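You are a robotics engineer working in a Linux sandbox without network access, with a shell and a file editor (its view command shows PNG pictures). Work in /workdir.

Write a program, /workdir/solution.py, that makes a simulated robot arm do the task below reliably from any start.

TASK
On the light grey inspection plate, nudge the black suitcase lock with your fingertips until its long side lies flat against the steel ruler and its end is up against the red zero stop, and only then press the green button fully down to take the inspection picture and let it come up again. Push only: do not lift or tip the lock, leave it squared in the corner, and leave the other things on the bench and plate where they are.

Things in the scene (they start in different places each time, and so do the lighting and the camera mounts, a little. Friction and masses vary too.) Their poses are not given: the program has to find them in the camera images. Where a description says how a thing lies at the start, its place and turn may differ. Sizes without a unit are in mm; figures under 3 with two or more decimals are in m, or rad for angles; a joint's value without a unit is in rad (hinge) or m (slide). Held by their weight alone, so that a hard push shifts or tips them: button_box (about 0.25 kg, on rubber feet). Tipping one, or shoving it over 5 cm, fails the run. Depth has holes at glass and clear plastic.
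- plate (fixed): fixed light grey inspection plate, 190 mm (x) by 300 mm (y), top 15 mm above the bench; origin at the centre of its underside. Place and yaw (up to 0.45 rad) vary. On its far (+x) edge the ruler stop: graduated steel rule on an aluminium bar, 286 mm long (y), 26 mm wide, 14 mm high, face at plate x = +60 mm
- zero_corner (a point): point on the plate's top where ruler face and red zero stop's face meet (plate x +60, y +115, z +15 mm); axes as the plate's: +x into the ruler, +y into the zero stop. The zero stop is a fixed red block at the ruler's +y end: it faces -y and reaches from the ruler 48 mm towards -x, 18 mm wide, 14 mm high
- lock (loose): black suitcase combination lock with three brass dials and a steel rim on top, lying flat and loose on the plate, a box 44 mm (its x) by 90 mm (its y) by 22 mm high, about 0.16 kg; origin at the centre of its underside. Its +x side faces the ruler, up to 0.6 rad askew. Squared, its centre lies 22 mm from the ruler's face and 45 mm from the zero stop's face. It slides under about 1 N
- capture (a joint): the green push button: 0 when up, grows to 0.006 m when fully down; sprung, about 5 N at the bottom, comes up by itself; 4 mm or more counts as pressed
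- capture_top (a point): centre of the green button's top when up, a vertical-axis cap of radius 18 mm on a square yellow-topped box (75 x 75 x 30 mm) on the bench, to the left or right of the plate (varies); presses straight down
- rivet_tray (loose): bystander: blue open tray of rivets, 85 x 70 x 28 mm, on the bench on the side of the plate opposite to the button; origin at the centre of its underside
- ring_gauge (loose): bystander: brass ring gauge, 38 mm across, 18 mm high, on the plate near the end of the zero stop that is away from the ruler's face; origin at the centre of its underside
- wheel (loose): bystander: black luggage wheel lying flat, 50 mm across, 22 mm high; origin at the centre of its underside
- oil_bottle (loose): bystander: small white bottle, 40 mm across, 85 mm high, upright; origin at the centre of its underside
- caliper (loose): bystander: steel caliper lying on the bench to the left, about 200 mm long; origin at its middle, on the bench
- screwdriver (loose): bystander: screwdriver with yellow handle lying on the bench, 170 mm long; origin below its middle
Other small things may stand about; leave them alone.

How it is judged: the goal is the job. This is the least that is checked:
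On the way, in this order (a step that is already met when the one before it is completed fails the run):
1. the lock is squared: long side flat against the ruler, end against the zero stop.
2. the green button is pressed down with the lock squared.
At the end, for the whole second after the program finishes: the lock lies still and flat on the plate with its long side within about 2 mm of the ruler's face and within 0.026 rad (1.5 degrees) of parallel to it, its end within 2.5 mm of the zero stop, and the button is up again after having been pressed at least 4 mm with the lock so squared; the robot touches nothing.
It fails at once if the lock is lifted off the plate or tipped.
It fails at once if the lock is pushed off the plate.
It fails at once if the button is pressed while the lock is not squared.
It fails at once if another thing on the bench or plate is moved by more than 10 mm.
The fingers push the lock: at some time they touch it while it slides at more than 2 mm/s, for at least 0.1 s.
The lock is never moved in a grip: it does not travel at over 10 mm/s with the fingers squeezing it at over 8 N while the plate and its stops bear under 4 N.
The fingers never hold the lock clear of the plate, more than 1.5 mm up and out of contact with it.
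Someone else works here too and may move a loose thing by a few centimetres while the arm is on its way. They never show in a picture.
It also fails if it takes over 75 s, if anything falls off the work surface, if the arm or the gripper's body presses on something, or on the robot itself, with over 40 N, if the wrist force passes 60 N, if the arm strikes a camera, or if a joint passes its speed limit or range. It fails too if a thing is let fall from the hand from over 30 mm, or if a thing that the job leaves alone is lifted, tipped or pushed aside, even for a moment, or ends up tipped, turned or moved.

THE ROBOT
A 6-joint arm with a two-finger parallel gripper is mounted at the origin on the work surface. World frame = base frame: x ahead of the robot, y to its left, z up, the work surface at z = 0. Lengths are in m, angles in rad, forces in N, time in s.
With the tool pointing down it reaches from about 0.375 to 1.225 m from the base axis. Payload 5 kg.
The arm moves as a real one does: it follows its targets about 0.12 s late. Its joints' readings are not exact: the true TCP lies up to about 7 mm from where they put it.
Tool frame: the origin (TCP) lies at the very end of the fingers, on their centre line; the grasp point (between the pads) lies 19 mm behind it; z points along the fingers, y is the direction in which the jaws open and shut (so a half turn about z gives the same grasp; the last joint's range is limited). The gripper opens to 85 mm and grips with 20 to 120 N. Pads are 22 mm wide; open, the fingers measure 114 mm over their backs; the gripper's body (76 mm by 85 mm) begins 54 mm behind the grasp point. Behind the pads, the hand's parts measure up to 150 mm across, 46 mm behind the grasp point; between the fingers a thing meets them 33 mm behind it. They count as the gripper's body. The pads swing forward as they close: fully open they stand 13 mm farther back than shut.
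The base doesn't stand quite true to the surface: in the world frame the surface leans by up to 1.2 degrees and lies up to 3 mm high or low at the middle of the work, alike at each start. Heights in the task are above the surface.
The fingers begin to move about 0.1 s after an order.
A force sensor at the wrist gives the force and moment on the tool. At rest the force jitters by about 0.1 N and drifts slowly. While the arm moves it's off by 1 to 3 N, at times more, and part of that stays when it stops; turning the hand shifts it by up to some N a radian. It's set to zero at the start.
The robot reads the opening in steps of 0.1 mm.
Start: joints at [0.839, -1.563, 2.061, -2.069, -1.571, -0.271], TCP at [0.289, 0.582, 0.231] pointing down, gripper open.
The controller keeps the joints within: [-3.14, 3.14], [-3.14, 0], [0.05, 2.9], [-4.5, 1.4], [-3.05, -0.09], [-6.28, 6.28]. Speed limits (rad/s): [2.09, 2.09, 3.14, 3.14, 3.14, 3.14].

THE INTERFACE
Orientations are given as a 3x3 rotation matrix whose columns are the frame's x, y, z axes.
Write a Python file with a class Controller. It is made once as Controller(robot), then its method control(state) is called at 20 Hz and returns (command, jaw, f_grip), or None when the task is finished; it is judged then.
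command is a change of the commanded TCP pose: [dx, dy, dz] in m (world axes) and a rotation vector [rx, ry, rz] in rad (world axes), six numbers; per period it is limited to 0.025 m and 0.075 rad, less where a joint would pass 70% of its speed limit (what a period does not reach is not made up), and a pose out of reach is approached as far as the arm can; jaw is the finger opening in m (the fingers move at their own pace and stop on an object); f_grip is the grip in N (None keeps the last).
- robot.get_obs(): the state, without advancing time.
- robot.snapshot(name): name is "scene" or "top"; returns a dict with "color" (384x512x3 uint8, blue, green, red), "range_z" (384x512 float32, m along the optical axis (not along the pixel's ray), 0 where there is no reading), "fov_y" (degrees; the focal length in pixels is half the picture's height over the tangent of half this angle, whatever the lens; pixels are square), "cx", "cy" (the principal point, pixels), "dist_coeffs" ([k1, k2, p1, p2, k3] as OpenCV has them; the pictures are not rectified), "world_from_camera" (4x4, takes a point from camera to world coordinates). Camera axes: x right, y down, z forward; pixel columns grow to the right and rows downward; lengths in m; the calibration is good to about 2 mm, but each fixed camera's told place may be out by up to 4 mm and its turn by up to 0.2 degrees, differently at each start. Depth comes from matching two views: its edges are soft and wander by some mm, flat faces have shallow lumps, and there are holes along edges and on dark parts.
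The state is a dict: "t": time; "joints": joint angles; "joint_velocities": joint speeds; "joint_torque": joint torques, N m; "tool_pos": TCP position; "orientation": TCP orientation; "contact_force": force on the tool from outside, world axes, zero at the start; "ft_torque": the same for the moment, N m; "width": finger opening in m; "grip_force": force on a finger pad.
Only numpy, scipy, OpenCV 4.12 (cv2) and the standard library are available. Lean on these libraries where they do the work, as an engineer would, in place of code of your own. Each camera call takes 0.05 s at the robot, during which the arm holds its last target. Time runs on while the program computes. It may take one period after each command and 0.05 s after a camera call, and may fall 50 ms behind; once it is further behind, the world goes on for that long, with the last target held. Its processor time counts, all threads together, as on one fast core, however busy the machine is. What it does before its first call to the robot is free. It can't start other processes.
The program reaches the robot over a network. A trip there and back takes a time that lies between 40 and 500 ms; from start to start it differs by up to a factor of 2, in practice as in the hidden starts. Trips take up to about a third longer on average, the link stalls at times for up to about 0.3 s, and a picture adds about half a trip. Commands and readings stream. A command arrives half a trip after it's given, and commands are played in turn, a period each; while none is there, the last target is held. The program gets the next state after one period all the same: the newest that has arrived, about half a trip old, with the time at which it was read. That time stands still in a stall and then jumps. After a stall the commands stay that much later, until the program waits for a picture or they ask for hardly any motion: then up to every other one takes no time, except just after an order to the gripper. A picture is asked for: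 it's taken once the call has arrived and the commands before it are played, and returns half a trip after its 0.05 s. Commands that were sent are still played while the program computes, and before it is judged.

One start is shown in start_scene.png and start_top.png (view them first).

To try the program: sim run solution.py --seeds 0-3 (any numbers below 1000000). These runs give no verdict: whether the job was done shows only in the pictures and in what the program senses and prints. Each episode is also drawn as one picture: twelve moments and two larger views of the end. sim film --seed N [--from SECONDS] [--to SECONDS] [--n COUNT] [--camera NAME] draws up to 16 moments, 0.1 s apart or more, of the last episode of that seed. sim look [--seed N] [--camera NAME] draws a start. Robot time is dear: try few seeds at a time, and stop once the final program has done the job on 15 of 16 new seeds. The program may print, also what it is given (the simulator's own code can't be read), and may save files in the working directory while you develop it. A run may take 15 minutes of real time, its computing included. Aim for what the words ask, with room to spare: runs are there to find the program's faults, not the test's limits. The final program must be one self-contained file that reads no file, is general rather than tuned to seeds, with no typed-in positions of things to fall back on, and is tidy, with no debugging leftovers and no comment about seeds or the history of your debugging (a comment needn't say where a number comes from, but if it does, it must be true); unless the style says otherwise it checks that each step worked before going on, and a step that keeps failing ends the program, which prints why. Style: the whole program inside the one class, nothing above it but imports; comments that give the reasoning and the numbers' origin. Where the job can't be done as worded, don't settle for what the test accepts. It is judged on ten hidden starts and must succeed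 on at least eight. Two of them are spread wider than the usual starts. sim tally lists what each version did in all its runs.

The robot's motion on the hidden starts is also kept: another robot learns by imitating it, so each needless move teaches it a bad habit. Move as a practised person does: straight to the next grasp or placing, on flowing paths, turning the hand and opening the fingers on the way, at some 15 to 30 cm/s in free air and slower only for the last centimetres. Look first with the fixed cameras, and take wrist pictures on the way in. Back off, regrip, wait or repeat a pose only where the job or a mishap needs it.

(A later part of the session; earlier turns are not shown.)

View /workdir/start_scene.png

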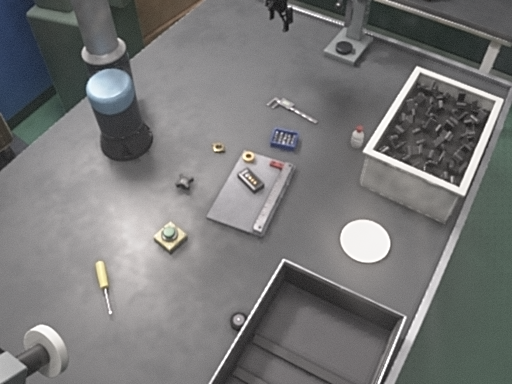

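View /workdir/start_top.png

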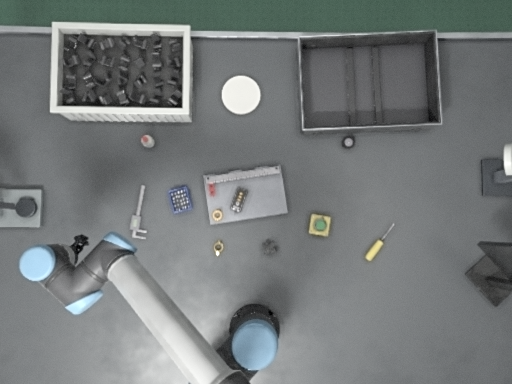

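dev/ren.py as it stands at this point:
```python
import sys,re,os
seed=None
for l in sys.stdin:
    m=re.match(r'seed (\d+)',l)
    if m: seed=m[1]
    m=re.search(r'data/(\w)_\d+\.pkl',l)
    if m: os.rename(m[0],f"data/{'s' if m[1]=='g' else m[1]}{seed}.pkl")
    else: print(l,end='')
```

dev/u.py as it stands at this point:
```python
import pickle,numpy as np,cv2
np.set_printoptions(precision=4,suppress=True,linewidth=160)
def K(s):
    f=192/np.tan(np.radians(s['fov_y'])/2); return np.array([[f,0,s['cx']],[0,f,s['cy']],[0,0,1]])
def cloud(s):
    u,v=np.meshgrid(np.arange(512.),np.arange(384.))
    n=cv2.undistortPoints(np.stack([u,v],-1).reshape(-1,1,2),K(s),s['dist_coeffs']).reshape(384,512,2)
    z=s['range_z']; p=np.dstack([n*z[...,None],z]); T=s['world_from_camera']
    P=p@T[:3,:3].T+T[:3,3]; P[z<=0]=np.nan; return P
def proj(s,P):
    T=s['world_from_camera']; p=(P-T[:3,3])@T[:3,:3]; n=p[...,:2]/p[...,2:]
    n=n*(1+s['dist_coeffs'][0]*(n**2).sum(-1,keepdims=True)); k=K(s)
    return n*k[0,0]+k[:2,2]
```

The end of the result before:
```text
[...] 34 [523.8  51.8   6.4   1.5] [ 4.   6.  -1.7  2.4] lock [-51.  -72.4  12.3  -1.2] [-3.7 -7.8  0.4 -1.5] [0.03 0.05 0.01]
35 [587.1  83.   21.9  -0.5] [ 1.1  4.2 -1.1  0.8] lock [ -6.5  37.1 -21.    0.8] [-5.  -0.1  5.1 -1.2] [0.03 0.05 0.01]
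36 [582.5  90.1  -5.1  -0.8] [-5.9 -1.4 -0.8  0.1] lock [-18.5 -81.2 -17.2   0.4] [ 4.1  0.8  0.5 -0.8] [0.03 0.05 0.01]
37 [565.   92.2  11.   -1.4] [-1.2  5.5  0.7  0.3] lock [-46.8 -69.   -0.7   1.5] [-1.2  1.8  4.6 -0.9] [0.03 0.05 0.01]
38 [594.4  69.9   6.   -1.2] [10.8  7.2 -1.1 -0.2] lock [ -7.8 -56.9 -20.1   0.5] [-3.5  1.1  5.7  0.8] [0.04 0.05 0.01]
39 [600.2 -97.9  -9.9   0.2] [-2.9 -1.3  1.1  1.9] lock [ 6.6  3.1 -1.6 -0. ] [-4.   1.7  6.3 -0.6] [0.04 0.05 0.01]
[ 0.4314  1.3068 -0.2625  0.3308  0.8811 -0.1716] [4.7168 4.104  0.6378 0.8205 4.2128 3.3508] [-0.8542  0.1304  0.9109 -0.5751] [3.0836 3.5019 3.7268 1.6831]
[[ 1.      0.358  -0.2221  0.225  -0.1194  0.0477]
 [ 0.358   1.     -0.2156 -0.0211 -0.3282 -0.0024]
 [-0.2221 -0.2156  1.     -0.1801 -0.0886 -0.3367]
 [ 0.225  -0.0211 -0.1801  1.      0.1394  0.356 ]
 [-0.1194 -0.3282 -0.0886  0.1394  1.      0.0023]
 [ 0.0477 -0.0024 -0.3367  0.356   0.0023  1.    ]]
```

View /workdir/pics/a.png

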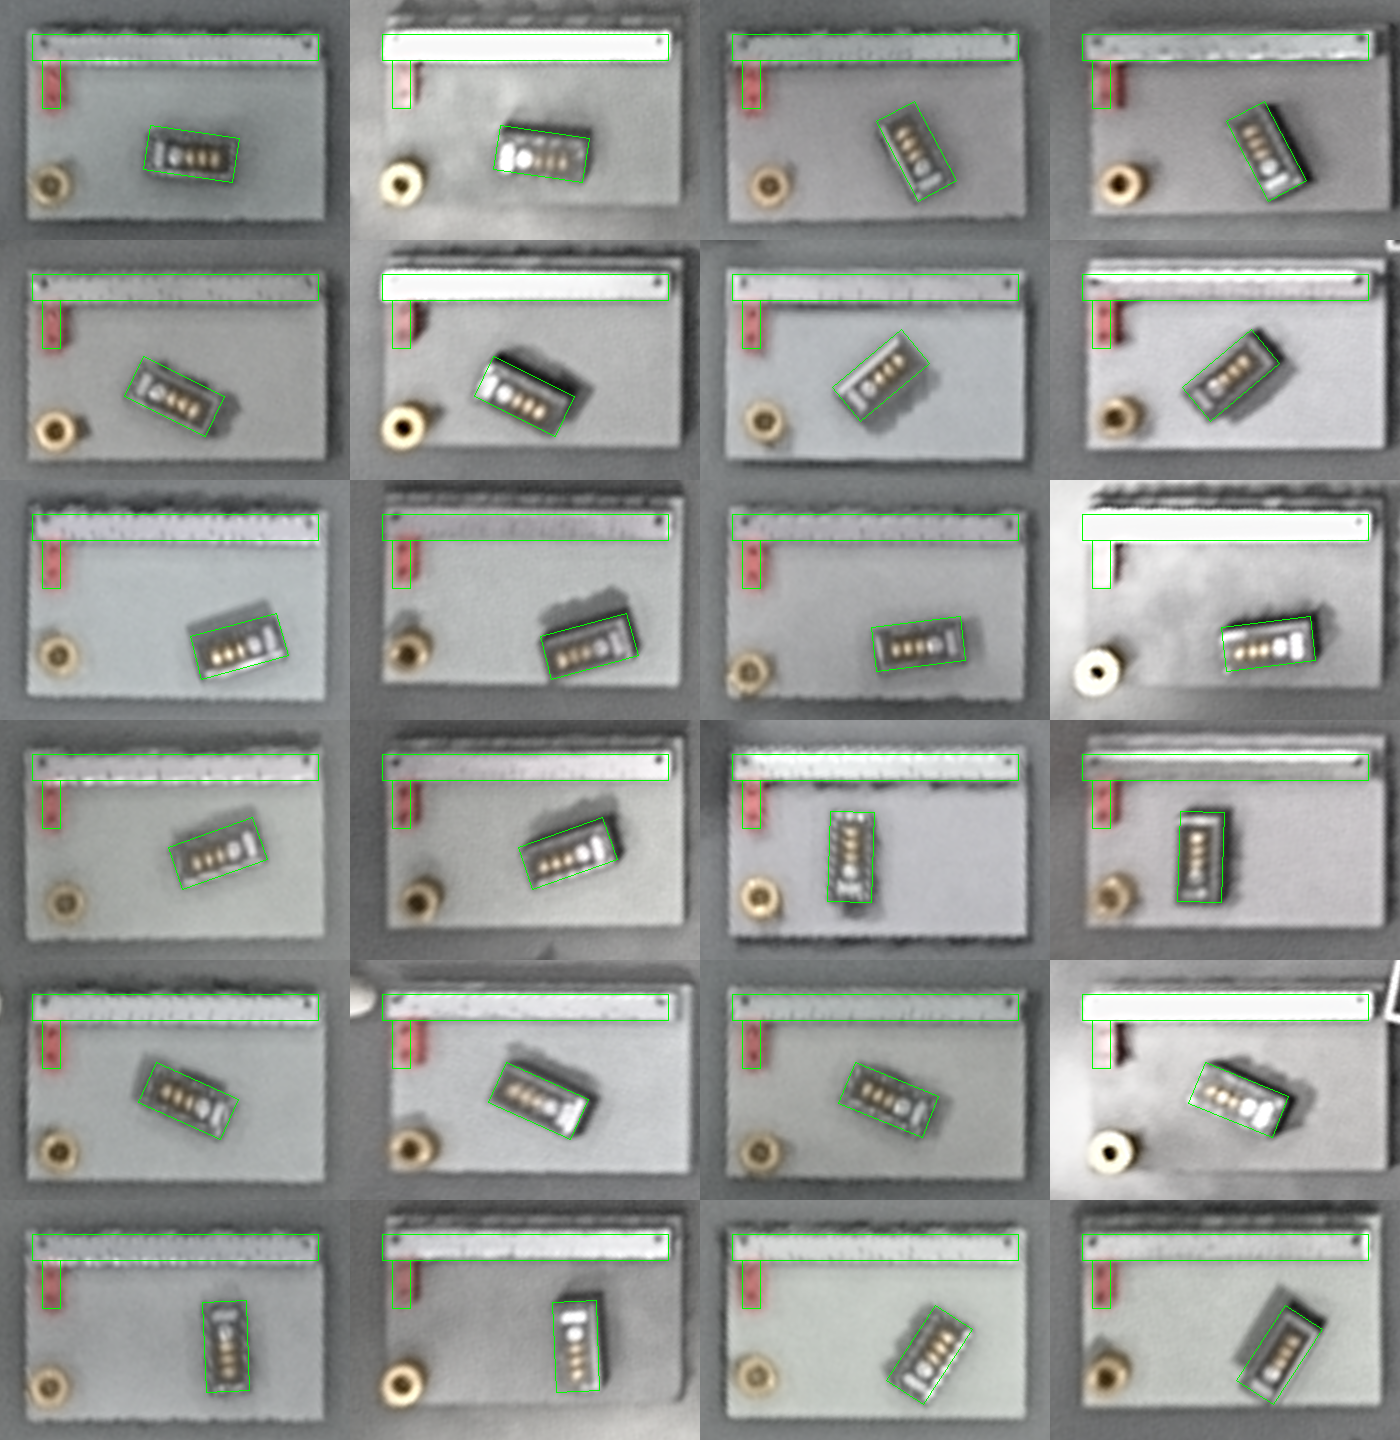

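```bash
cd /workdir; cat > dev/probe_tail.py <<'E'
import pickle,time
class Controller(Per):
    def __init__(s,robot):
        super().__init__(); s.robot=robot; s.log=[]; s.shots=[]; s.job=s.run(); s.jaw=.052; s.tag=''
    def control(s,st):
        s.st=st
        try: p=next(s.job)
        except StopIteration:
            fn='data/p_%d.pkl'%(time.time_ns()%10**12); pickle.dump((s.log,s.shots),open(fn,'wb')); print(fn); return None
        d=p-s.pose; s.pose=p.copy(); s.log.append((s.tag,p.copy(),st))
        return np.r_[d[:3],0,0,d[3]],s.jaw,20
    def go(s,q,v=.2):
        p=s.pose.copy(); n=int(max(np.linalg.norm((q-p)[:3])/v,abs(q-p)[3]/.8)*30)+4
        for k in range(1,n+1):
            u=k/n; yield p+(q-p)*u*u*(3-2*u)
    def wait(s,n):
        for k in range(n): yield s.pose
    def look(s):
        sh={n:s.robot.snapshot(n) for n in('top','scene')}; s.shots.append((sh,s.robot.get_obs()))
        V=[s.view(n,sh[n]) for n in sh]
        if hasattr(s,'pl'):
            for v,p in zip(V,s.pl): v['plate']=p
        else: s.pl=s.find_plate(V)
        l=s.find_lock(V); print(s.st['t'],'lock',(l*[1000,1000,57.3,1000]).round(1)); return l
    def feel(s,d,v,F,n):
        f0=s.st['contact_force']
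        for k in range(n):
            if -(s.st['contact_force']-f0)@d>F: break
            yield s.pose+np.r_[d,0]*v/20
        yield from s.wait(10)
    def run(s):
        R=s.st['orientation']; s.pose=np.r_[s.st['tool_pos'],np.arctan2(R[1,0],R[0,0])]
        l=s.look(); P=np.mean(s.pl,0); c=np.mean([k['bench'] for k in s.cams.values()],0)
        def at(l,back,h):
            xy=s.world(P,s.world(l,[-back,0])); return np.r_[xy,c@np.r_[xy,1]+.015+h,P[2]+l[2]]
        s.tag='go'; yield from s.go(at(l,.048,.05)); yield from s.wait(4); l=s.look()
        yield from s.go(at(l,.048,.05)); yield from s.go(at(l,.048,.012),.05); yield from s.wait(6)
        s.tag='down'; yield from s.feel(np.array([0,0,-1.]),.005,2,100)
        print('plate z err',s.st['tool_pos'][2]-at(l,.048,0)[2],s.st['tool_pos'],[k['bench']@np.r_[s.pose[:2],1] for k in s.cams.values()])
        s.tag='up'; yield from s.go(s.pose+[0,0,.007,0]); yield from s.wait(4); l=s.look()
        s.tag='push'; z=s.pose[2]; q=at(np.r_[.026,l[1],0],.033,0); q[2]=z
        yield from s.go(q,.05)
        s.tag='ruler'; yield from s.feel(np.r_[np.cos(P[2]),np.sin(P[2]),0],.006,4,100)
        print('ruler err',s.local(P,s.st['tool_pos'][:2])-[.005,0]); s.look()
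        s.tag='back'; yield from s.go(q); yield from s.wait(4)
E
cat dev/per.py dev/probe_tail.py > dev/probe.py; sim run dev/probe.py --seeds 0,16,30 | python3 dev/ren.py
cat > dev/lg.py <<'E'
from u import *; import sys
log,shots=pickle.load(open(sys.argv[1],'rb'))[:2]
a,b=float(sys.argv[2]),float(sys.argv[3]); k=int(sys.argv[4]) if len(sys.argv)>4 else 1
for tag,p,st in log[::k]:
    if a<=st['t']<=b: print(tag,'%.2f'%st['t'],(p[:4]*[1000,1000,1000,57.3]).round(1),((st['tool_pos']-p[:3])*1000).round(2),st['contact_force'].round(1),st['ft_torque'].round(2),round(st['grip_force'],1),round(st['width']*1000,1))
E
python3 dev/lg.py data/p0.pkl 0 30 2; ls pics
```

```text
seed 0: stopped at 11.50 s: the force at the wrist passed 60 N (11.5 s, 0.16 s of it while the program computed)
  peaks (forces smoothed over 0.04 s; joint_speed as a share of its limit): {'wrist_N': 60.92, 'joint_speed': 0.2}
  printed:
    0.0 lock [-33.7 -16.   -8.3  -1.1]
    5.5083 lock [-34.2 -15.4  -6.7   0.3]
seed 16: stopped at 10.47 s: the force at the wrist passed 60 N (10.47 s, 0.16 s of it while the program computed)
  peaks (forces smoothed over 0.04 s; joint_speed as a share of its limit): {'wrist_N': 61.91, 'joint_speed': 0.22}
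  printed:
    0.0 lock [-30.2 -57.3   3.7  -0.4]
    5.075 lock [-30.7 -56.9   6.8  -0.7]
seed 30: stopped at 10.07 s: the force at the wrist passed 60 N (10.07 s, 0.16 s of it while the program computed)
  peaks (forces smoothed over 0.04 s; joint_speed as a share of its limit): {'wrist_N': 60.06, 'joint_speed': 0.19}
  printed:
    0.0 lock [-28.2 -53.1  -8.1   0.4]
    6.0 lock [-26.3 -52.6  -8.1   1.3]
seed 0 drawn, picture: /workdir/pics/film_43_0.png
seed 16 drawn, picture: /workdir/pics/film_43_16.png
seed 30 drawn, picture: /workdir/pics/film_43_30.png
3 run
a.png
b.png
film_43_0.png
film_43_16.png
film_43_30.png
Traceback (most recent call last):
  File "/workdir/dev/lg.py", line 2, in <module>
    log,shots=pickle.load(open(sys.argv[1],'rb'))[:2]
                          ~~~~^^^^^^^^^^^^^^^^^^
FileNotFoundError: [Errno 2] No such file or directory: 'data/p0.pkl'
```

View /workdir/pics/film_43_0.png

```bash
cd /workdir; python3 - <<'E'
s=open('dev/probe_tail.py').read()
s=s.replace("s.tag=''","s.tag=''; fn='data/p_%d.pkl'%(time.time_ns()%10**12); print(fn); s.f=open(fn,'wb')")
s=s.replace("fn='data/p_%d.pkl'%(time.time_ns()%10**12); pickle.dump((s.log,s.shots),open(fn,'wb')); print(fn); return None","return None")
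s=s.replace("s.log.append((s.tag,p.copy(),st))","pickle.dump((s.tag,p.copy(),st),s.f); s.f.flush()")
s=s.replace("s.shots.append((sh,s.robot.get_obs()))","pickle.dump((sh,s.robot.get_obs()),s.f)")
s=s.replace("if -(s.st['contact_force']-f0)@d>F: break","if abs((s.st['contact_force']-f0)@d)>F: break")
s=s.replace("        yield from s.wait(10)","        s.hit=s.st['tool_pos']; yield s.pose-np.r_[d,0]*v*.3; yield from s.wait(8)")
s=s.replace(".005,2,100",".002,1,250").replace(".006,4,100",".004,3,150").replace("at(l,.048,.012)","at(l,.048,.009)")
open('dev/probe_tail.py','w').write(s)
E
cat >> dev/u.py <<'E'
def load(fn):
    f=open(fn,'rb'); log=[];shots=[]
    while 1:
        try: r=pickle.load(f)
        except Exception: break
        (log if len(r)==3 else shots).append(r)
    return log,shots
E
sed -i 's/^log,shots=.*/log,shots=load(sys.argv[1])/' dev/lg.py
cat dev/per.py dev/probe_tail.py > dev/probe.py; sim run dev/probe.py --seeds 0 | python3 dev/ren.py;python3 dev/lg.py data/p0.pkl 0 40 4
```

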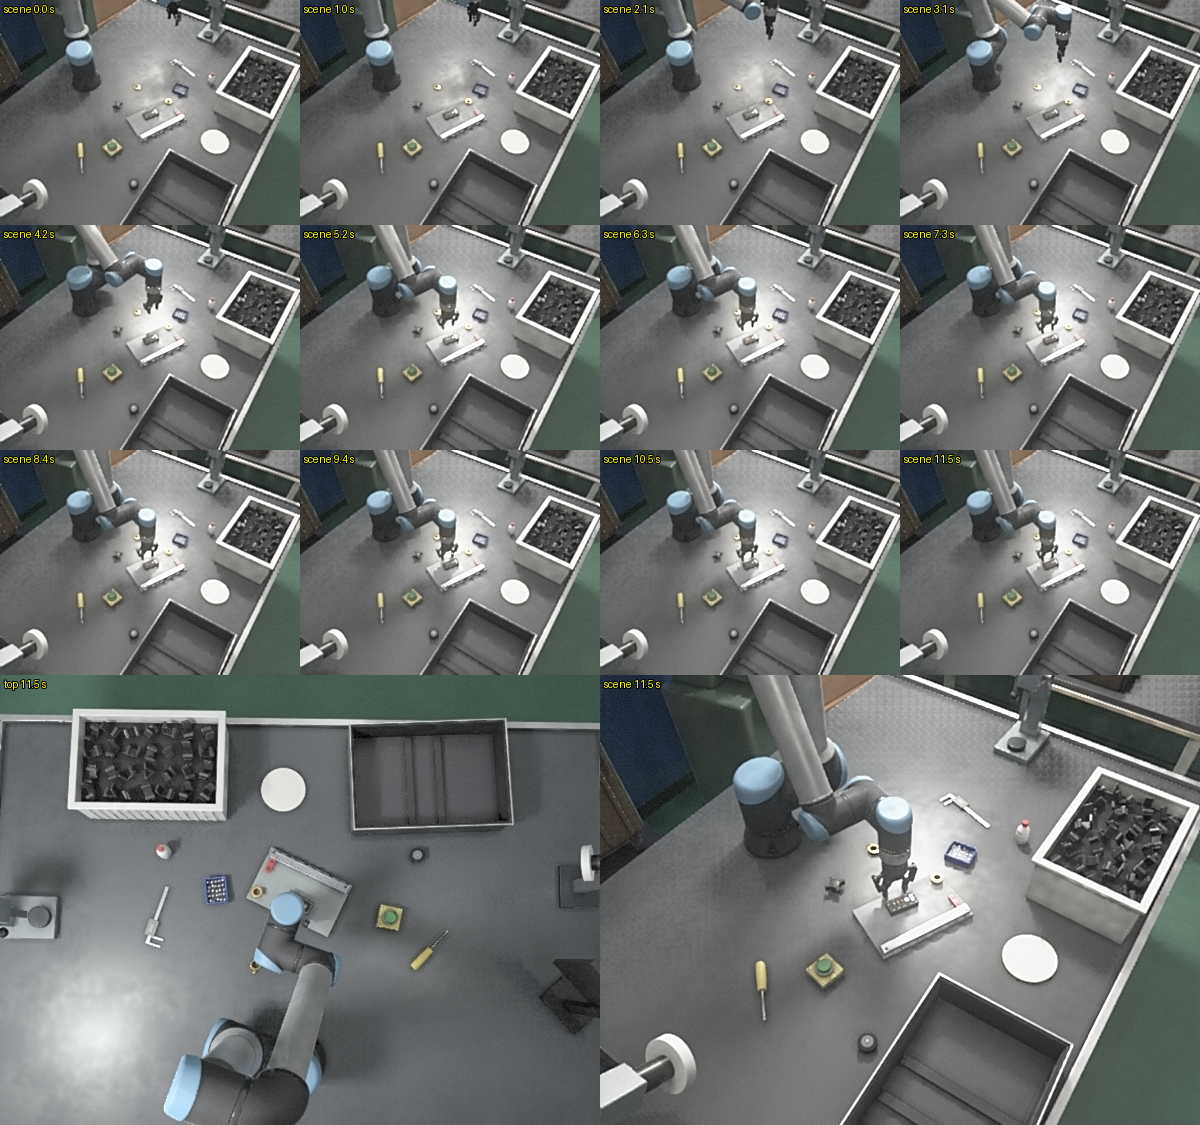

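```text
seed 0: ran (25.42 s, 0.16 s of it while the program computed)
  peaks (forces smoothed over 0.04 s; joint_speed as a share of its limit): {'wrist_N': 33.04, 'joint_speed': 0.2}
  printed:
    0.0 lock [-33.7 -16.   -8.3  -1.1]
    5.5083 lock [-34.2 -15.4  -6.7   0.3]
    plate z err -0.0036669499996135543 [0.47216595 0.02346482 0.01647883] [np.float64(0.0037604878404092824), np.float64(0.006531077372626541)]
    15.4667 lock [-33.6 -15.4  -7.6  -0.4]
    ruler err [ 0.00310213 -0.01538675]
    23.0083 lock [ 34.9 -16.4  -1.    1.7]
seed 0 drawn, picture: /workdir/pics/film_44_0.png
1 run
go 0.00 [289.1 582.  231.3  63.6] [-0.06  0.18  0.05] [0. 0. 0.] [-0. -0.  0.] 0.0 85.4
go 0.72 [290.5 577.7 230.1  62.8] [-1.47  4.47  1.29] [-0.   0.1  0.1] [0.01 0.   0.01] 0.0 85.4
go 0.95 [293.7 568.1 227.3  61.2] [-3.93 11.99  3.48] [-0.2 -0.2 -0.2] [ 0.05  0.01 -0.  ] 0.0 61.5
go 1.14 [298.4 553.7 223.1  58.7] [-6.44 19.61  5.67] [ 0.1  0.7 -0. ] [0.02 0.02 0.01] 0.0 52.0
go 1.36 [304.6 535.  217.7  55.4] [-8.3  25.27  7.3 ] [-0.   1.4 -0.7] [ 0.02  0.01 -0.  ] 0.0 52.0
go 1.56 [312.  512.4 211.2  51.5] [-10.31  31.42   9.08] [-0.4  0.7  0.2] [ 0.02 -0.    0.01] 0.0 52.0
go 1.76 [320.6 486.6 203.7  47. ] [-11.94  36.46  10.55] [ 0.3  0.6 -0.8] [ 0.01 -0.01 -0.01] 0.0 52.0
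go 1.96 [330.  457.9 195.5  42.1] [-13.33  40.75  11.8 ] [ 1.6 -0.8 -0.2] [ 0.02 -0.03 -0.01] 0.0 52.0
go 2.16 [340.2 426.9 186.5  36.7] [-14.48  44.31  12.83] [ 0.2  0.1 -0.5] [ 0.01 -0.04 -0.03] 0.0 52.0
go 2.36 [351.  394.1 177.   31. ] [-15.4   47.15  13.65] [ 0.7 -0.  -0.4] [-0.01 -0.03 -0.01] 0.0 52.0
go 2.56 [362.3 360.  167.2  25.1] [-16.07  49.25  14.25] [ 1.4 -0.5  0.6] [-0.02 -0.06 -0.01] 0.0 52.0
go 2.76 [373.8 325.  157.1  19. ] [-16.51  50.63  14.64] [ 2.8  0.6 -1.2] [-0.03 -0.08 -0.01] 0.0 52.0
go 2.96 [385.4 289.8 146.9  12.9] [-16.72  51.28  14.83] [ 1.7 -1.   0.6] [-0.05 -0.06 -0.02] 0.0 52.0
go 3.15 [397.  254.7 136.8   6.8] [-17.18  52.68  15.22] [ 2.6 -1.3 -0.4] [-0.04 -0.08 -0.01] 0.0 52.0
go 3.34 [408.3 220.3 126.9   0.9] [-17.39  53.33  15.4 ] [ 2.6 -2.8 -0.6] [-0.07 -0.07 -0.03] 0.0 52.0
go 3.55 [419.2 187.2 117.3  -4.9] [-16.4   50.31  14.52] [ 3.1 -3.1 -1.1] [-0.09 -0.08 -0.02] 0.0 52.0
go 3.75 [429.6 155.7 108.2 -10.3] [-15.64  48.    13.85] [ 2.6 -2.4 -0.3] [-0.12 -0.1  -0.03] 0.0 52.0
go 3.96 [439.2 126.4  99.8 -15.4] [-14.23  43.63  12.55] [ 2.4 -2.1 -0.4] [-0.12 -0.08 -0.04] 0.0 52.0
go 4.16 [448.   99.8  92.1 -20. ] [-13.01  39.9   11.51] [ 3.  -5.2 -0.5] [-0.13 -0.09 -0.03] 0.0 52.0
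go 4.35 [455.7  76.3  85.3 -24.1] [-11.93  36.55  10.55] [ 2.9 -4.2 -0.9] [-0.15 -0.11 -0.04] 0.0 52.0
go 4.55 [462.2  56.6  79.6 -27.5] [-10.2   31.23   9.01] [ 3.6 -2.7 -0.8] [-0.15 -0.1  -0.02] 0.0 52.0
go 4.76 [467.4  41.   75.1 -30.2] [-7.95 24.33  7.02] [ 2.4 -4.6  0.1] [-0.18 -0.13 -0.02] 0.0 52.0
go 4.95 [470.9  30.2  72.  -32.1] [-5.99 18.32  5.29] [ 3.  -4.  -0.1] [-0.17 -0.1  -0.03] 0.0 52.0
go 5.16 [472.8  24.5  70.4 -33.1] [-3.36 10.28  3.01] [ 1.7 -4.9 -1.2] [-0.18 -0.09 -0.04] 0.0 52.0
go 5.36 [473.   23.8  70.1 -33.2] [-0.96  2.93  0.84] [ 2.6 -4.2  0.1] [-0.2  -0.11 -0.03] 0.0 52.0
go 6.01 [472.7  23.7  70.1 -32.6] [0.32 0.11 0.  ] [ 2.5 -4.2 -0.1] [-0.15 -0.07 -0.05] 0.0 52.0
go 6.22 [472.1  23.5  70.  -31.6] [0.8  0.28 0.16] [ 2.6 -4.7  0. ] [-0.16 -0.1  -0.04] 0.0 52.0
go 6.41 [472.1  23.5  66.7 -31.6] [0.12 0.05 3.43] [ 2.6 -4.1 -0. ] [-0.15 -0.08 -0.05] 0.0 52.0
go 6.61 [472.1  23.5  60.2 -31.6] [ 0.05 -0.01  8.21] [ 2.5 -4.2  0. ] [-0.16 -0.09 -0.05] 0.0 52.0
go 6.81 [472.1  23.5  51.8 -31.6] [ 0.04 -0.01 11.24] [ 2.7 -4.6 -0. ] [-0.14 -0.09 -0.04] 0.0 52.0
go 7.00 [472.1  23.5  43.2 -31.6] [ 0.03 -0.01 12.9 ] [ 2.5 -4.   0.3] [-0.17 -0.09 -0.04] 0.0 52.0
go 7.22 [472.1  23.5  35.6 -31.6] [ 0.02 -0.   11.19] [ 2.5 -3.8 -0.1] [-0.15 -0.1  -0.05] 0.0 52.0
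go 7.41 [472.1  23.5  30.5 -31.6] [-0.    0.    8.43] [ 2.3 -3.9  0.2] [-0.17 -0.1  -0.04] 0.0 52.0
go 7.61 [472.1  23.5  29.1 -31.6] [-0.03  0.01  3.39] [ 2.7 -4.1 -0.4] [-0.15 -0.09 -0.04] 0.0 52.0
go 7.82 [472.1  23.5  29.1 -31.6] [-0.05  0.01  0.25] [ 2.8 -3.8 -0.2] [-0.15 -0.09 -0.05] 0.0 52.0
down 8.02 [472.1  23.5  28.8 -31.6] [-0.01  0.    0.3 ] [ 2.8 -4.2  0.1] [-0.17 -0.08 -0.05] 0.0 52.0
down 8.21 [472.1  23.5  28.4 -31.6] [0.   0.   0.57] [ 2.6 -4.   0.2] [-0.17 -0.09 -0.05] 0.0 52.0
down 8.41 [472.1  23.5  28.  -31.6] [0.   0.   0.58] [ 2.6 -4.2  0.1] [-0.17 -0.09 -0.03] 0.0 52.0
down 8.62 [472.1  23.5  27.6 -31.6] [0.   0.   0.57] [ 2.6 -4.4  0.1] [-0.17 -0.11 -0.03] 0.0 52.0
down 8.82 [472.1  23.5  27.2 -31.6] [0.   0.   0.58] [ 2.6 -4.1 -0.2] [-0.17 -0.08 -0.05] 0.0 52.0
down 9.00 [472.1  23.5  26.8 -31.6] [0.   0.   0.62] [ 2.6 -4.3  0.2] [-0.15 -0.1  -0.05] 0.0 52.0
down 9.22 [472.1  23.5  26.4 -31.6] [-0.    0.    0.59] [ 2.5 -4.5  0.1] [-0.17 -0.08 -0.06] 0.0 52.0
down 9.41 [472.1  23.5  26.  -31.6] [0.  0.  0.6] [ 2.5 -4.2  0.3] [-0.16 -0.11 -0.07] 0.0 52.0
down 9.62 [472.1  23.5  25.6 -31.6] [-0.    0.    0.59] [ 2.7 -4.3  0.1] [-0.17 -0.09 -0.04] 0.0 52.0
down 9.80 [472.1  23.5  25.2 -31.6] [0.  0.  0.7] [ 2.6 -4.2  0. ] [-0.17 -0.11 -0.05] 0.0 52.0
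down 10.01 [472.1  23.5  24.8 -31.6] [-0.    0.    0.68] [ 2.5 -4.4  0.1] [-0.15 -0.09 -0.05] 0.0 52.0
down 10.21 [472.1  23.5  24.4 -31.6] [0.   0.   0.69] [ 2.5 -4.2  0.1] [-0.17 -0.09 -0.05] 0.0 52.0
down 10.42 [472.1  23.5  24.  -31.6] [-0.    0.    0.67] [ 2.6 -4.3  0.4] [-0.16 -0.1  -0.05] 0.0 52.0
down 10.62 [472.1  23.5  23.6 -31.6] [-0.    0.    0.67] [ 2.7 -4.4  0.2] [-0.16 -0.1  -0.05] 0.0 52.0
down 10.80 [472.1  23.5  23.2 -31.6] [-0.   0.   0.7] [ 2.5 -4.4  0.1] [-0.17 -0.1  -0.06] 0.0 52.0
down 11.02 [472.1  23.5  22.8 -31.6] [-0.    0.    0.67] [ 2.7 -4.3  0.1] [-0.16 -0.1  -0.05] 0.0 52.0
down 11.22 [472.1  23.5  22.4 -31.6] [0.   0.   0.67] [ 2.4 -4.1 -0.3] [-0.16 -0.09 -0.04] 0.0 52.0
down 11.42 [472.1  23.5  22.  -31.6] [0.   0.   0.67] [ 2.5 -4.6 -0.1] [-0.17 -0.09 -0.05] 0.0 52.0
down 11.61 [472.1  23.5  21.6 -31.6] [-0.    0.    0.68] [ 2.4 -4.3  0. ] [-0.15 -0.08 -0.06] 0.0 52.0
down 11.81 [472.1  23.5  21.2 -31.6] [-0.    0.    0.68] [ 2.6 -4.3  0. ] [-0.15 -0.12 -0.05] 0.0 52.0
down 12.01 [472.1  23.5  20.8 -31.6] [0.   0.   0.68] [ 2.7 -4.4 -0.2] [-0.15 -0.09 -0.05] 0.0 52.0
down 12.21 [472.1  23.5  20.4 -31.6] [-0.    0.    0.68] [ 2.5 -4.3  0.1] [-0.17 -0.08 -0.05] 0.0 52.0
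down 12.42 [472.1  23.5  20.  -31.6] [-0.    0.    0.67] [ 2.4 -4.1 -0.2] [-0.15 -0.09 -0.05] 0.0 52.0
down 12.62 [472.1  23.5  19.6 -31.6] [-0.    0.    0.67] [ 2.7 -4.1  0.1] [-0.16 -0.1  -0.05] 0.0 52.0
down 12.81 [472.1  23.5  19.2 -31.6] [-0.    0.    0.68] [ 2.9 -3.8  0. ] [-0.16 -0.11 -0.04] 0.0 52.0
down 13.01 [472.1  23.5  18.8 -31.6] [-0.    0.    0.68] [ 2.8 -4.4  0.1] [-0.14 -0.09 -0.06] 0.0 52.0
down 13.22 [472.1  23.5  18.4 -31.6] [-0.    0.    0.67] [ 2.7 -4.2  0.2] [-0.16 -0.1  -0.06] 0.0 52.0
down 13.42 [472.1  23.5  18.  -31.6] [-0.    0.    0.67] [ 2.6 -4.1  0.1] [-0.16 -0.08 -0.04] 0.0 52.0
down 13.61 [472.1  23.5  17.6 -31.6] [0.   0.   0.69] [ 2.6 -4.1  0.1] [-0.15 -0.07 -0.04] 0.0 52.0
down 13.81 [472.1  23.5  17.2 -31.6] [-0.    0.    0.69] [ 2.4 -4.3  0.1] [-0.16 -0.08 -0.05] 0.0 52.0
down 14.02 [472.1  23.5  16.8 -31.6] [-0.    0.    0.67] [ 2.5 -4.2  0.2] [-0.15 -0.09 -0.03] 0.0 52.0
down 14.21 [472.1  23.5  16.4 -31.6] [0.   0.   0.69] [ 2.6 -4.2  0.2] [-0.17 -0.09 -0.06] 0.0 52.0
down 14.42 [472.1  23.5  16.  -31.6] [-0.    0.    0.67] [ 2.6 -4.   0.2] [-0.14 -0.1  -0.05] 0.0 52.0
down 14.62 [472.1  23.5  16.4 -31.6] [ 0.06  0.01 -0.07] [-1.2 -3.4  8.6] [0.34 0.87 0.07] 4.2 52.0
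down 14.81 [472.1  23.5  16.4 -31.6] [ 0.15  0.03 -0.19] [-7.2 -2.2 20.5] [0.93 2.51 0.25] 10.2 52.0
up 15.00 [472.1  23.5  17.2 -31.6] [ 0.03  0.   -0.69] [ 1.6 -4.2  1.8] [-0.06  0.14 -0.01] 0.9 52.0
up 15.22 [472.1  23.5  23.4 -31.6] [-0.01  0.01 -6.88] [ 2.6 -4.3 -0.2] [-0.15 -0.09 -0.05] 0.0 52.0
up 15.41 [472.1  23.5  23.4 -31.6] [-0.03  0.01 -2.3 ] [ 2.6 -4.6  0.6] [-0.16 -0.1  -0.04] 0.0 52.0
push 16.05 [473.4  22.8  23.4 -31.4] [-1.24  0.69  0.  ] [ 2.5 -4.3 -0.3] [-0.18 -0.09 -0.05] 0.0 52.0
push 16.26 [476.8  20.9  23.4 -31.1] [-4.2   2.35 -0.  ] [ 2.6 -4.3 -0.2] [-0.15 -0.08 -0.05] 0.0 52.0
push 16.40 [482.   17.9  23.4 -30.6] [-7.87  4.4  -0.  ] [ 1.9 -4.5  0.1] [-0.14 -0.07 -0.05] 0.0 52.0
push 16.65 [488.5  14.3  23.4 -29.9] [-10.33   5.77  -0.01] [ 2.3 -4.  -0. ] [-0.14 -0.05 -0.02] 0.0 52.0
push 16.86 [496.   10.1  23.4 -29.1] [-12.4    6.93   0.  ] [ 2.8 -4.3  0.2] [-0.17 -0.1  -0.04] 0.0 52.0
push 17.05 [503.9   5.7  23.4 -28.3] [-13.9    7.76  -0.03] [ 2.5 -4.2  0.1] [-0.09  0.03 -0.05] 0.2 52.0
push 17.26 [511.9   1.3  23.4 -27.5] [-14.01   7.82  -0.04] [ 2.1 -4.1 -0.4] [-0.11 -0.01 -0.05] 0.2 52.0
push 17.46 [519.5  -3.   23.4 -26.7] [-13.65   7.62  -0.04] [ 2.2 -3.9 -1. ] [-0.12  0.01 -0.06] 0.2 52.0
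push 17.66 [526.3  -6.8  23.4 -26. ] [-12.55   7.    -0.04] [ 1.8 -3.1 -0.4] [-0.12  0.03 -0.04] 0.2 52.0
push 17.86 [531.9  -9.9  23.4 -25.5] [-10.69   5.97  -0.04] [ 2.5 -3.2 -0.7] [-0.1  -0.01 -0.04] 0.2 52.0
push 18.06 [535.8 -12.1  23.4 -25.1] [-8.09  4.51 -0.04] [ 2.3 -3.6 -0.4] [-0.08 -0.01 -0.05] 0.2 52.0
push 18.26 [537.6 -13.1  23.4 -24.9] [-4.74  2.64 -0.04] [ 2.2 -3.9 -0.6] [-0.12 -0.01 -0.04] 0.2 52.0
ruler 18.45 [538.3 -13.4  23.4 -24.9] [-2.05  1.09 -0.04] [ 2.1 -3.8 -0.3] [-0.11 -0.01 -0.05] 0.2 52.0
ruler 18.66 [539.  -13.7  23.4 -24.9] [-1.2   0.56 -0.05] [ 2.5 -3.6 -0.7] [-0.1  -0.02 -0.04] 0.2 52.0
ruler 18.86 [539.7 -14.1  23.4 -24.9] [-1.17  0.54 -0.05] [ 2.3 -3.3 -0.4] [-0.11 -0.   -0.05] 0.2 52.0
ruler 19.05 [540.4 -14.4  23.4 -24.9] [-1.19  0.55 -0.05] [ 2.4 -3.9 -0.4] [-0.13  0.02 -0.06] 0.2 52.0
ruler 19.26 [541.2 -14.8  23.4 -24.9] [-1.16  0.54 -0.05] [ 2.1 -3.6 -0.6] [-0.09  0.02 -0.03] 0.2 52.0
ruler 19.46 [541.9 -15.1  23.4 -24.9] [-1.16  0.54 -0.05] [ 2.1 -3.6 -0.5] [-0.09  0.   -0.04] 0.2 52.0
ruler 19.66 [542.6 -15.4  23.4 -24.9] [-1.16  0.54 -0.05] [ 2.3 -3.3 -0.4] [-0.1  -0.   -0.04] 0.2 52.0
ruler 19.86 [543.3 -15.8  23.4 -24.9] [-1.16  0.54 -0.05] [ 2.3 -3.7 -0.4] [-0.1  -0.01 -0.04] 0.2 52.0
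ruler 20.06 [544.1 -16.1  23.4 -24.9] [-1.16  0.54 -0.05] [ 2.5 -3.6 -0.5] [-0.12  0.01 -0.04] 0.2 52.0
ruler 20.25 [544.8 -16.4  23.4 -24.9] [-1.19  0.55 -0.05] [ 2.2 -3.5 -0.4] [-0.09 -0.02 -0.05] 0.2 52.0
ruler 20.45 [545.5 -16.8  23.4 -24.9] [-1.19  0.55 -0.05] [ 2.3 -3.5 -0.4] [-0.1   0.   -0.04] 0.2 52.0
ruler 20.66 [546.2 -17.1  23.4 -24.9] [-1.16  0.54 -0.05] [ 2.5 -3.7 -0.7] [-0.09 -0.02 -0.03] 0.2 52.0
ruler 20.86 [547.  -17.4  23.4 -24.9] [-1.16  0.54 -0.05] [ 2.5 -3.8 -0.4] [-0.1  -0.02 -0.05] 0.2 52.0
ruler 21.04 [547.7 -17.8  23.4 -24.9] [-1.23  0.57 -0.05] [ 2.2 -3.6 -0.4] [-0.09 -0.   -0.05] 0.2 52.0
ruler 21.26 [548.4 -18.1  23.4 -24.9] [-1.16  0.54 -0.05] [ 2.5 -3.7 -0.3] [-0.09 -0.01 -0.03] 0.2 52.0
ruler 21.46 [549.1 -18.5  23.4 -24.9] [-1.16  0.54 -0.05] [ 2.2 -3.3 -0.5] [-0.09  0.02 -0.03] 0.2 52.0
ruler 21.66 [549.9 -18.8  23.4 -24.9] [-1.17  0.54 -0.05] [ 2.3 -3.3 -0.6] [-0.1  -0.01 -0.04] 0.2 52.0
ruler 21.85 [550.6 -19.1  23.4 -24.9] [-1.19  0.55 -0.05] [ 2.6 -3.4 -0.2] [-0.1  -0.02 -0.05] 0.2 52.0
ruler 22.04 [551.3 -19.5  23.4 -24.9] [-1.22  0.57 -0.05] [ 2.2 -3.4 -0.3] [-0.09 -0.02 -0.04] 0.2 52.0
ruler 22.15 [552.  -19.8  23.4 -24.9] [-1.56  0.72 -0.05] [ 2.2 -3.4 -0.6] [-0.11  0.   -0.04] 0.2 52.0
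ruler 22.45 [552.8 -20.1  23.4 -24.9] [-1.59  0.73 -0.07] [ 1.1 -3.2  0.9] [-0.02  0.33 -0.01] 0.8 52.0
ruler 22.66 [551.9 -19.7  23.4 -24.9] [-0.49  0.22 -0.18] [-6.7 -1.2  8.6] [0.69 2.33 0.18] 4.8 52.0
ruler 22.85 [551.9 -19.7  23.4 -24.9] [-0.3   0.13 -0.32] [-17.6   2.1  21.1] [1.66 5.27 0.3 ] 10.6 52.0
back 23.52 [548.2 -18.   23.4 -24.9] [ 3.17 -1.45 -0.19] [-5.9 -1.3  8.1] [0.72 2.11 0.2 ] 4.4 52.0
back 23.73 [537.7 -13.2  23.4 -24.9] [13.28 -6.15 -0.04] [ 3.2 -4.1  0.2] [-0.19 -0.18 -0.03] 0.0 52.0
back 23.93 [537.7 -13.2  23.4 -24.9] [ 3.98 -1.85 -0.02] [ 2.7 -4.1 -0.3] [-0.11 -0.02 -0.05] 0.0 52.0
```

```bash
cd /workdir; python3 dev/lg.py data/p0.pkl 14.35 15.1; python3 dev/lg.py data/p0.pkl 22.0 23.65
cat > dev/v4.py <<'E'
from u import *; import sys
log,shots=load(sys.argv[1]); ims=[]
for sh,st in shots[1:]:
    s=sh['scene']; u,v=proj(s,st['tool_pos']).astype(int); sl=np.s_[v-50:v+30,u-35:u+35]; Z=7
    a=cv2.resize(s['color'][sl],None,fx=Z,fy=Z,interpolation=cv2.INTER_CUBIC)
    z=cloud(s)[...,2]; im=cv2.applyColorMap(np.clip((np.nan_to_num(z))/.15*255,0,255).astype(np.uint8),cv2.COLORMAP_TURBO); im[np.isnan(z)]=0
    b=cv2.resize(im[sl],None,fx=Z,fy=Z,interpolation=cv2.INTER_NEAREST)
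    for sy in(-1,1):
      for sx in (-1,1):
        p=(proj(s,st['tool_pos']+st['orientation']@[sx*.011,sy*st['width']/2,0])-[u-35,v-50]+.5)*Z
        for i in(a,b): cv2.circle(i,tuple(p.astype(int)),2,(0,0,255),-1)
    ims.append(np.vstack([a,b]))
cv2.imwrite('pics/a.png',np.hstack(ims))
E
python3 dev/v4.py data/p0.pkl
```

View /workdir/pics/a.png

```text
down 14.36 [472.1  23.5  16.1 -31.6] [-0.    0.    0.68] [ 2.4 -4.2  0. ] [-0.15 -0.1  -0.06] 0.0 52.0
down 14.42 [472.1  23.5  16.  -31.6] [-0.    0.    0.67] [ 2.6 -4.   0.2] [-0.14 -0.1  -0.05] 0.0 52.0
down 14.45 [472.1  23.5  15.9 -31.6] [-0.   0.   0.7] [ 2.4 -4.2  0.1] [-0.16 -0.09 -0.06] 0.0 52.0
down 14.52 [472.1  23.5  15.8 -31.6] [-0.    0.    0.67] [ 2.4 -4.1  0.5] [-0.13 -0.09 -0.06] 0.2 52.0
down 14.57 [472.1  23.5  16.4 -31.6] [ 0.03  0.   -0.01] [ 1.1 -3.9  4.1] [ 0.07  0.3  -0.02] 1.9 52.0
down 14.62 [472.1  23.5  16.4 -31.6] [ 0.06  0.01 -0.07] [-1.2 -3.4  8.6] [0.34 0.87 0.07] 4.2 52.0
down 14.67 [472.1  23.5  16.4 -31.6] [ 0.09  0.01 -0.12] [-3.3 -3.  13. ] [0.56 1.43 0.12] 6.4 52.0
down 14.70 [472.1  23.5  16.4 -31.6] [ 0.11  0.02 -0.15] [-4.6 -2.7 15.9] [0.73 1.8  0.17] 7.8 52.0
down 14.76 [472.1  23.5  16.4 -31.6] [ 0.14  0.02 -0.2 ] [-7.1 -2.2 20.7] [0.99 2.41 0.23] 10.3 52.0
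down 14.81 [472.1  23.5  16.4 -31.6] [ 0.15  0.03 -0.19] [-7.2 -2.2 20.5] [0.93 2.51 0.25] 10.2 52.0
down 14.86 [472.1  23.5  16.4 -31.6] [ 0.09  0.02 -0.07] [-2.4 -3.8  9.1] [0.23 1.18 0.1 ] 4.5 52.0
down 14.92 [472.1  23.5  16.4 -31.6] [0.04 0.01 0.01] [ 1.  -4.2  3.1] [-0.01  0.35  0.01] 1.6 52.0
down 14.95 [472.1  23.5  16.4 -31.6] [0.03 0.   0.02] [ 1.3 -4.1  2.2] [-0.07  0.24 -0.02] 1.1 52.0
up 15.00 [472.1  23.5  17.2 -31.6] [ 0.03  0.   -0.69] [ 1.6 -4.2  1.8] [-0.06  0.14 -0.01] 0.9 52.0
up 15.05 [472.1  23.5  18.9 -31.6] [ 0.02  0.   -2.43] [ 1.8 -4.2  1.9] [-0.05  0.12 -0.03] 0.9 52.0
up 15.10 [472.1  23.5  21.  -31.6] [ 0.02  0.   -4.5 ] [ 1.9 -4.   1.8] [-0.06  0.1  -0.02] 0.9 52.0
ruler 22.00 [551.1 -19.4  23.4 -24.9] [-1.19  0.55 -0.05] [ 2.1 -3.3 -0.2] [-0.1   0.02 -0.05] 0.2 52.0
ruler 22.04 [551.3 -19.5  23.4 -24.9] [-1.22  0.57 -0.05] [ 2.2 -3.4 -0.3] [-0.09 -0.02 -0.04] 0.2 52.0
ruler 22.11 [551.5 -19.5  23.4 -24.9] [-1.16  0.54 -0.05] [ 2.4 -3.6 -0.4] [-0.1   0.02 -0.06] 0.2 52.0
ruler 22.15 [551.7 -19.6  23.4 -24.9] [-1.19  0.55 -0.05] [ 2.2 -3.4 -0.6] [-0.11  0.   -0.04] 0.2 52.0
ruler 22.15 [551.9 -19.7  23.4 -24.9] [-1.38  0.64 -0.05] [ 2.2 -3.4 -0.6] [-0.11  0.   -0.04] 0.2 52.0
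ruler 22.15 [552.  -19.8  23.4 -24.9] [-1.56  0.72 -0.05] [ 2.2 -3.4 -0.6] [-0.11  0.   -0.04] 0.2 52.0
ruler 22.15 [552.2 -19.9  23.4 -24.9] [-1.74  0.8  -0.05] [ 2.2 -3.4 -0.6] [-0.11  0.   -0.04] 0.2 52.0
ruler 22.35 [552.4 -20.   23.4 -24.9] [-1.26  0.58 -0.05] [ 1.9 -3.2 -0.5] [-0.11  0.1  -0.03] 0.4 52.0
ruler 22.41 [552.6 -20.1  23.4 -24.9] [-1.42  0.65 -0.07] [ 1.4 -3.2  0.5] [-0.03  0.27 -0.01] 0.7 52.0
ruler 22.45 [552.8 -20.1  23.4 -24.9] [-1.59  0.73 -0.07] [ 1.1 -3.2  0.9] [-0.02  0.33 -0.01] 0.8 52.0
ruler 22.50 [553.  -20.2  23.4 -24.9] [-1.75  0.8  -0.08] [ 0.4 -3.   1.4] [ 0.03  0.53 -0.01] 1.2 52.0
ruler 22.55 [551.9 -19.7  23.4 -24.9] [-0.61  0.27 -0.1 ] [-1.5 -2.6  2.9] [0.2  0.97 0.04] 2.1 52.0
ruler 22.61 [551.9 -19.7  23.4 -24.9] [-0.55  0.24 -0.14] [-4.4 -1.8  5.9] [0.47 1.67 0.13] 3.5 52.0
ruler 22.66 [551.9 -19.7  23.4 -24.9] [-0.49  0.22 -0.18] [-6.7 -1.2  8.6] [0.69 2.33 0.18] 4.8 52.0
ruler 22.71 [551.9 -19.7  23.4 -24.9] [-0.44  0.19 -0.22] [-9.1 -0.4 11.5] [0.94 3.04 0.21] 6.2 52.0
ruler 22.75 [551.9 -19.7  23.4 -24.9] [-0.39  0.18 -0.25] [-11.8   0.3  14.4] [1.15 3.69 0.27] 7.5 52.0
ruler 22.81 [551.9 -19.7  23.4 -24.9] [-0.33  0.15 -0.29] [-15.4   1.1  18.3] [1.43 4.62 0.3 ] 9.3 52.0
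ruler 22.85 [551.9 -19.7  23.4 -24.9] [-0.3   0.13 -0.32] [-17.6   2.1  21.1] [1.66 5.27 0.3 ] 10.6 52.0
ruler 22.91 [551.9 -19.7  23.4 -24.9] [-0.26  0.11 -0.35] [-21.1   3.1  25.4] [1.92 6.18 0.33] 12.4 52.0
ruler 22.96 [551.9 -19.7  23.4 -24.9] [-0.36  0.17 -0.31] [-14.2   0.6  17.3] [1.28 4.2  0.31] 8.4 52.0
back 23.01 [550.8 -19.2  23.4 -24.9] [ 0.61 -0.25 -0.23] [-8.7 -1.1 10.9] [0.77 2.79 0.25] 5.6 52.0
back 23.52 [548.2 -18.   23.4 -24.9] [ 3.17 -1.45 -0.19] [-5.9 -1.3  8.1] [0.72 2.11 0.2 ] 4.4 52.0
back 23.58 [544.8 -16.4  23.4 -24.9] [ 6.58 -3.03 -0.19] [-5.7 -1.3  7.8] [0.72 2.11 0.2 ] 4.4 52.0
back 23.62 [541.4 -14.9  23.4 -24.9] [ 9.98 -4.61 -0.19] [-5.7 -1.4  7.9] [0.7  2.1  0.19] 4.4 52.0
```

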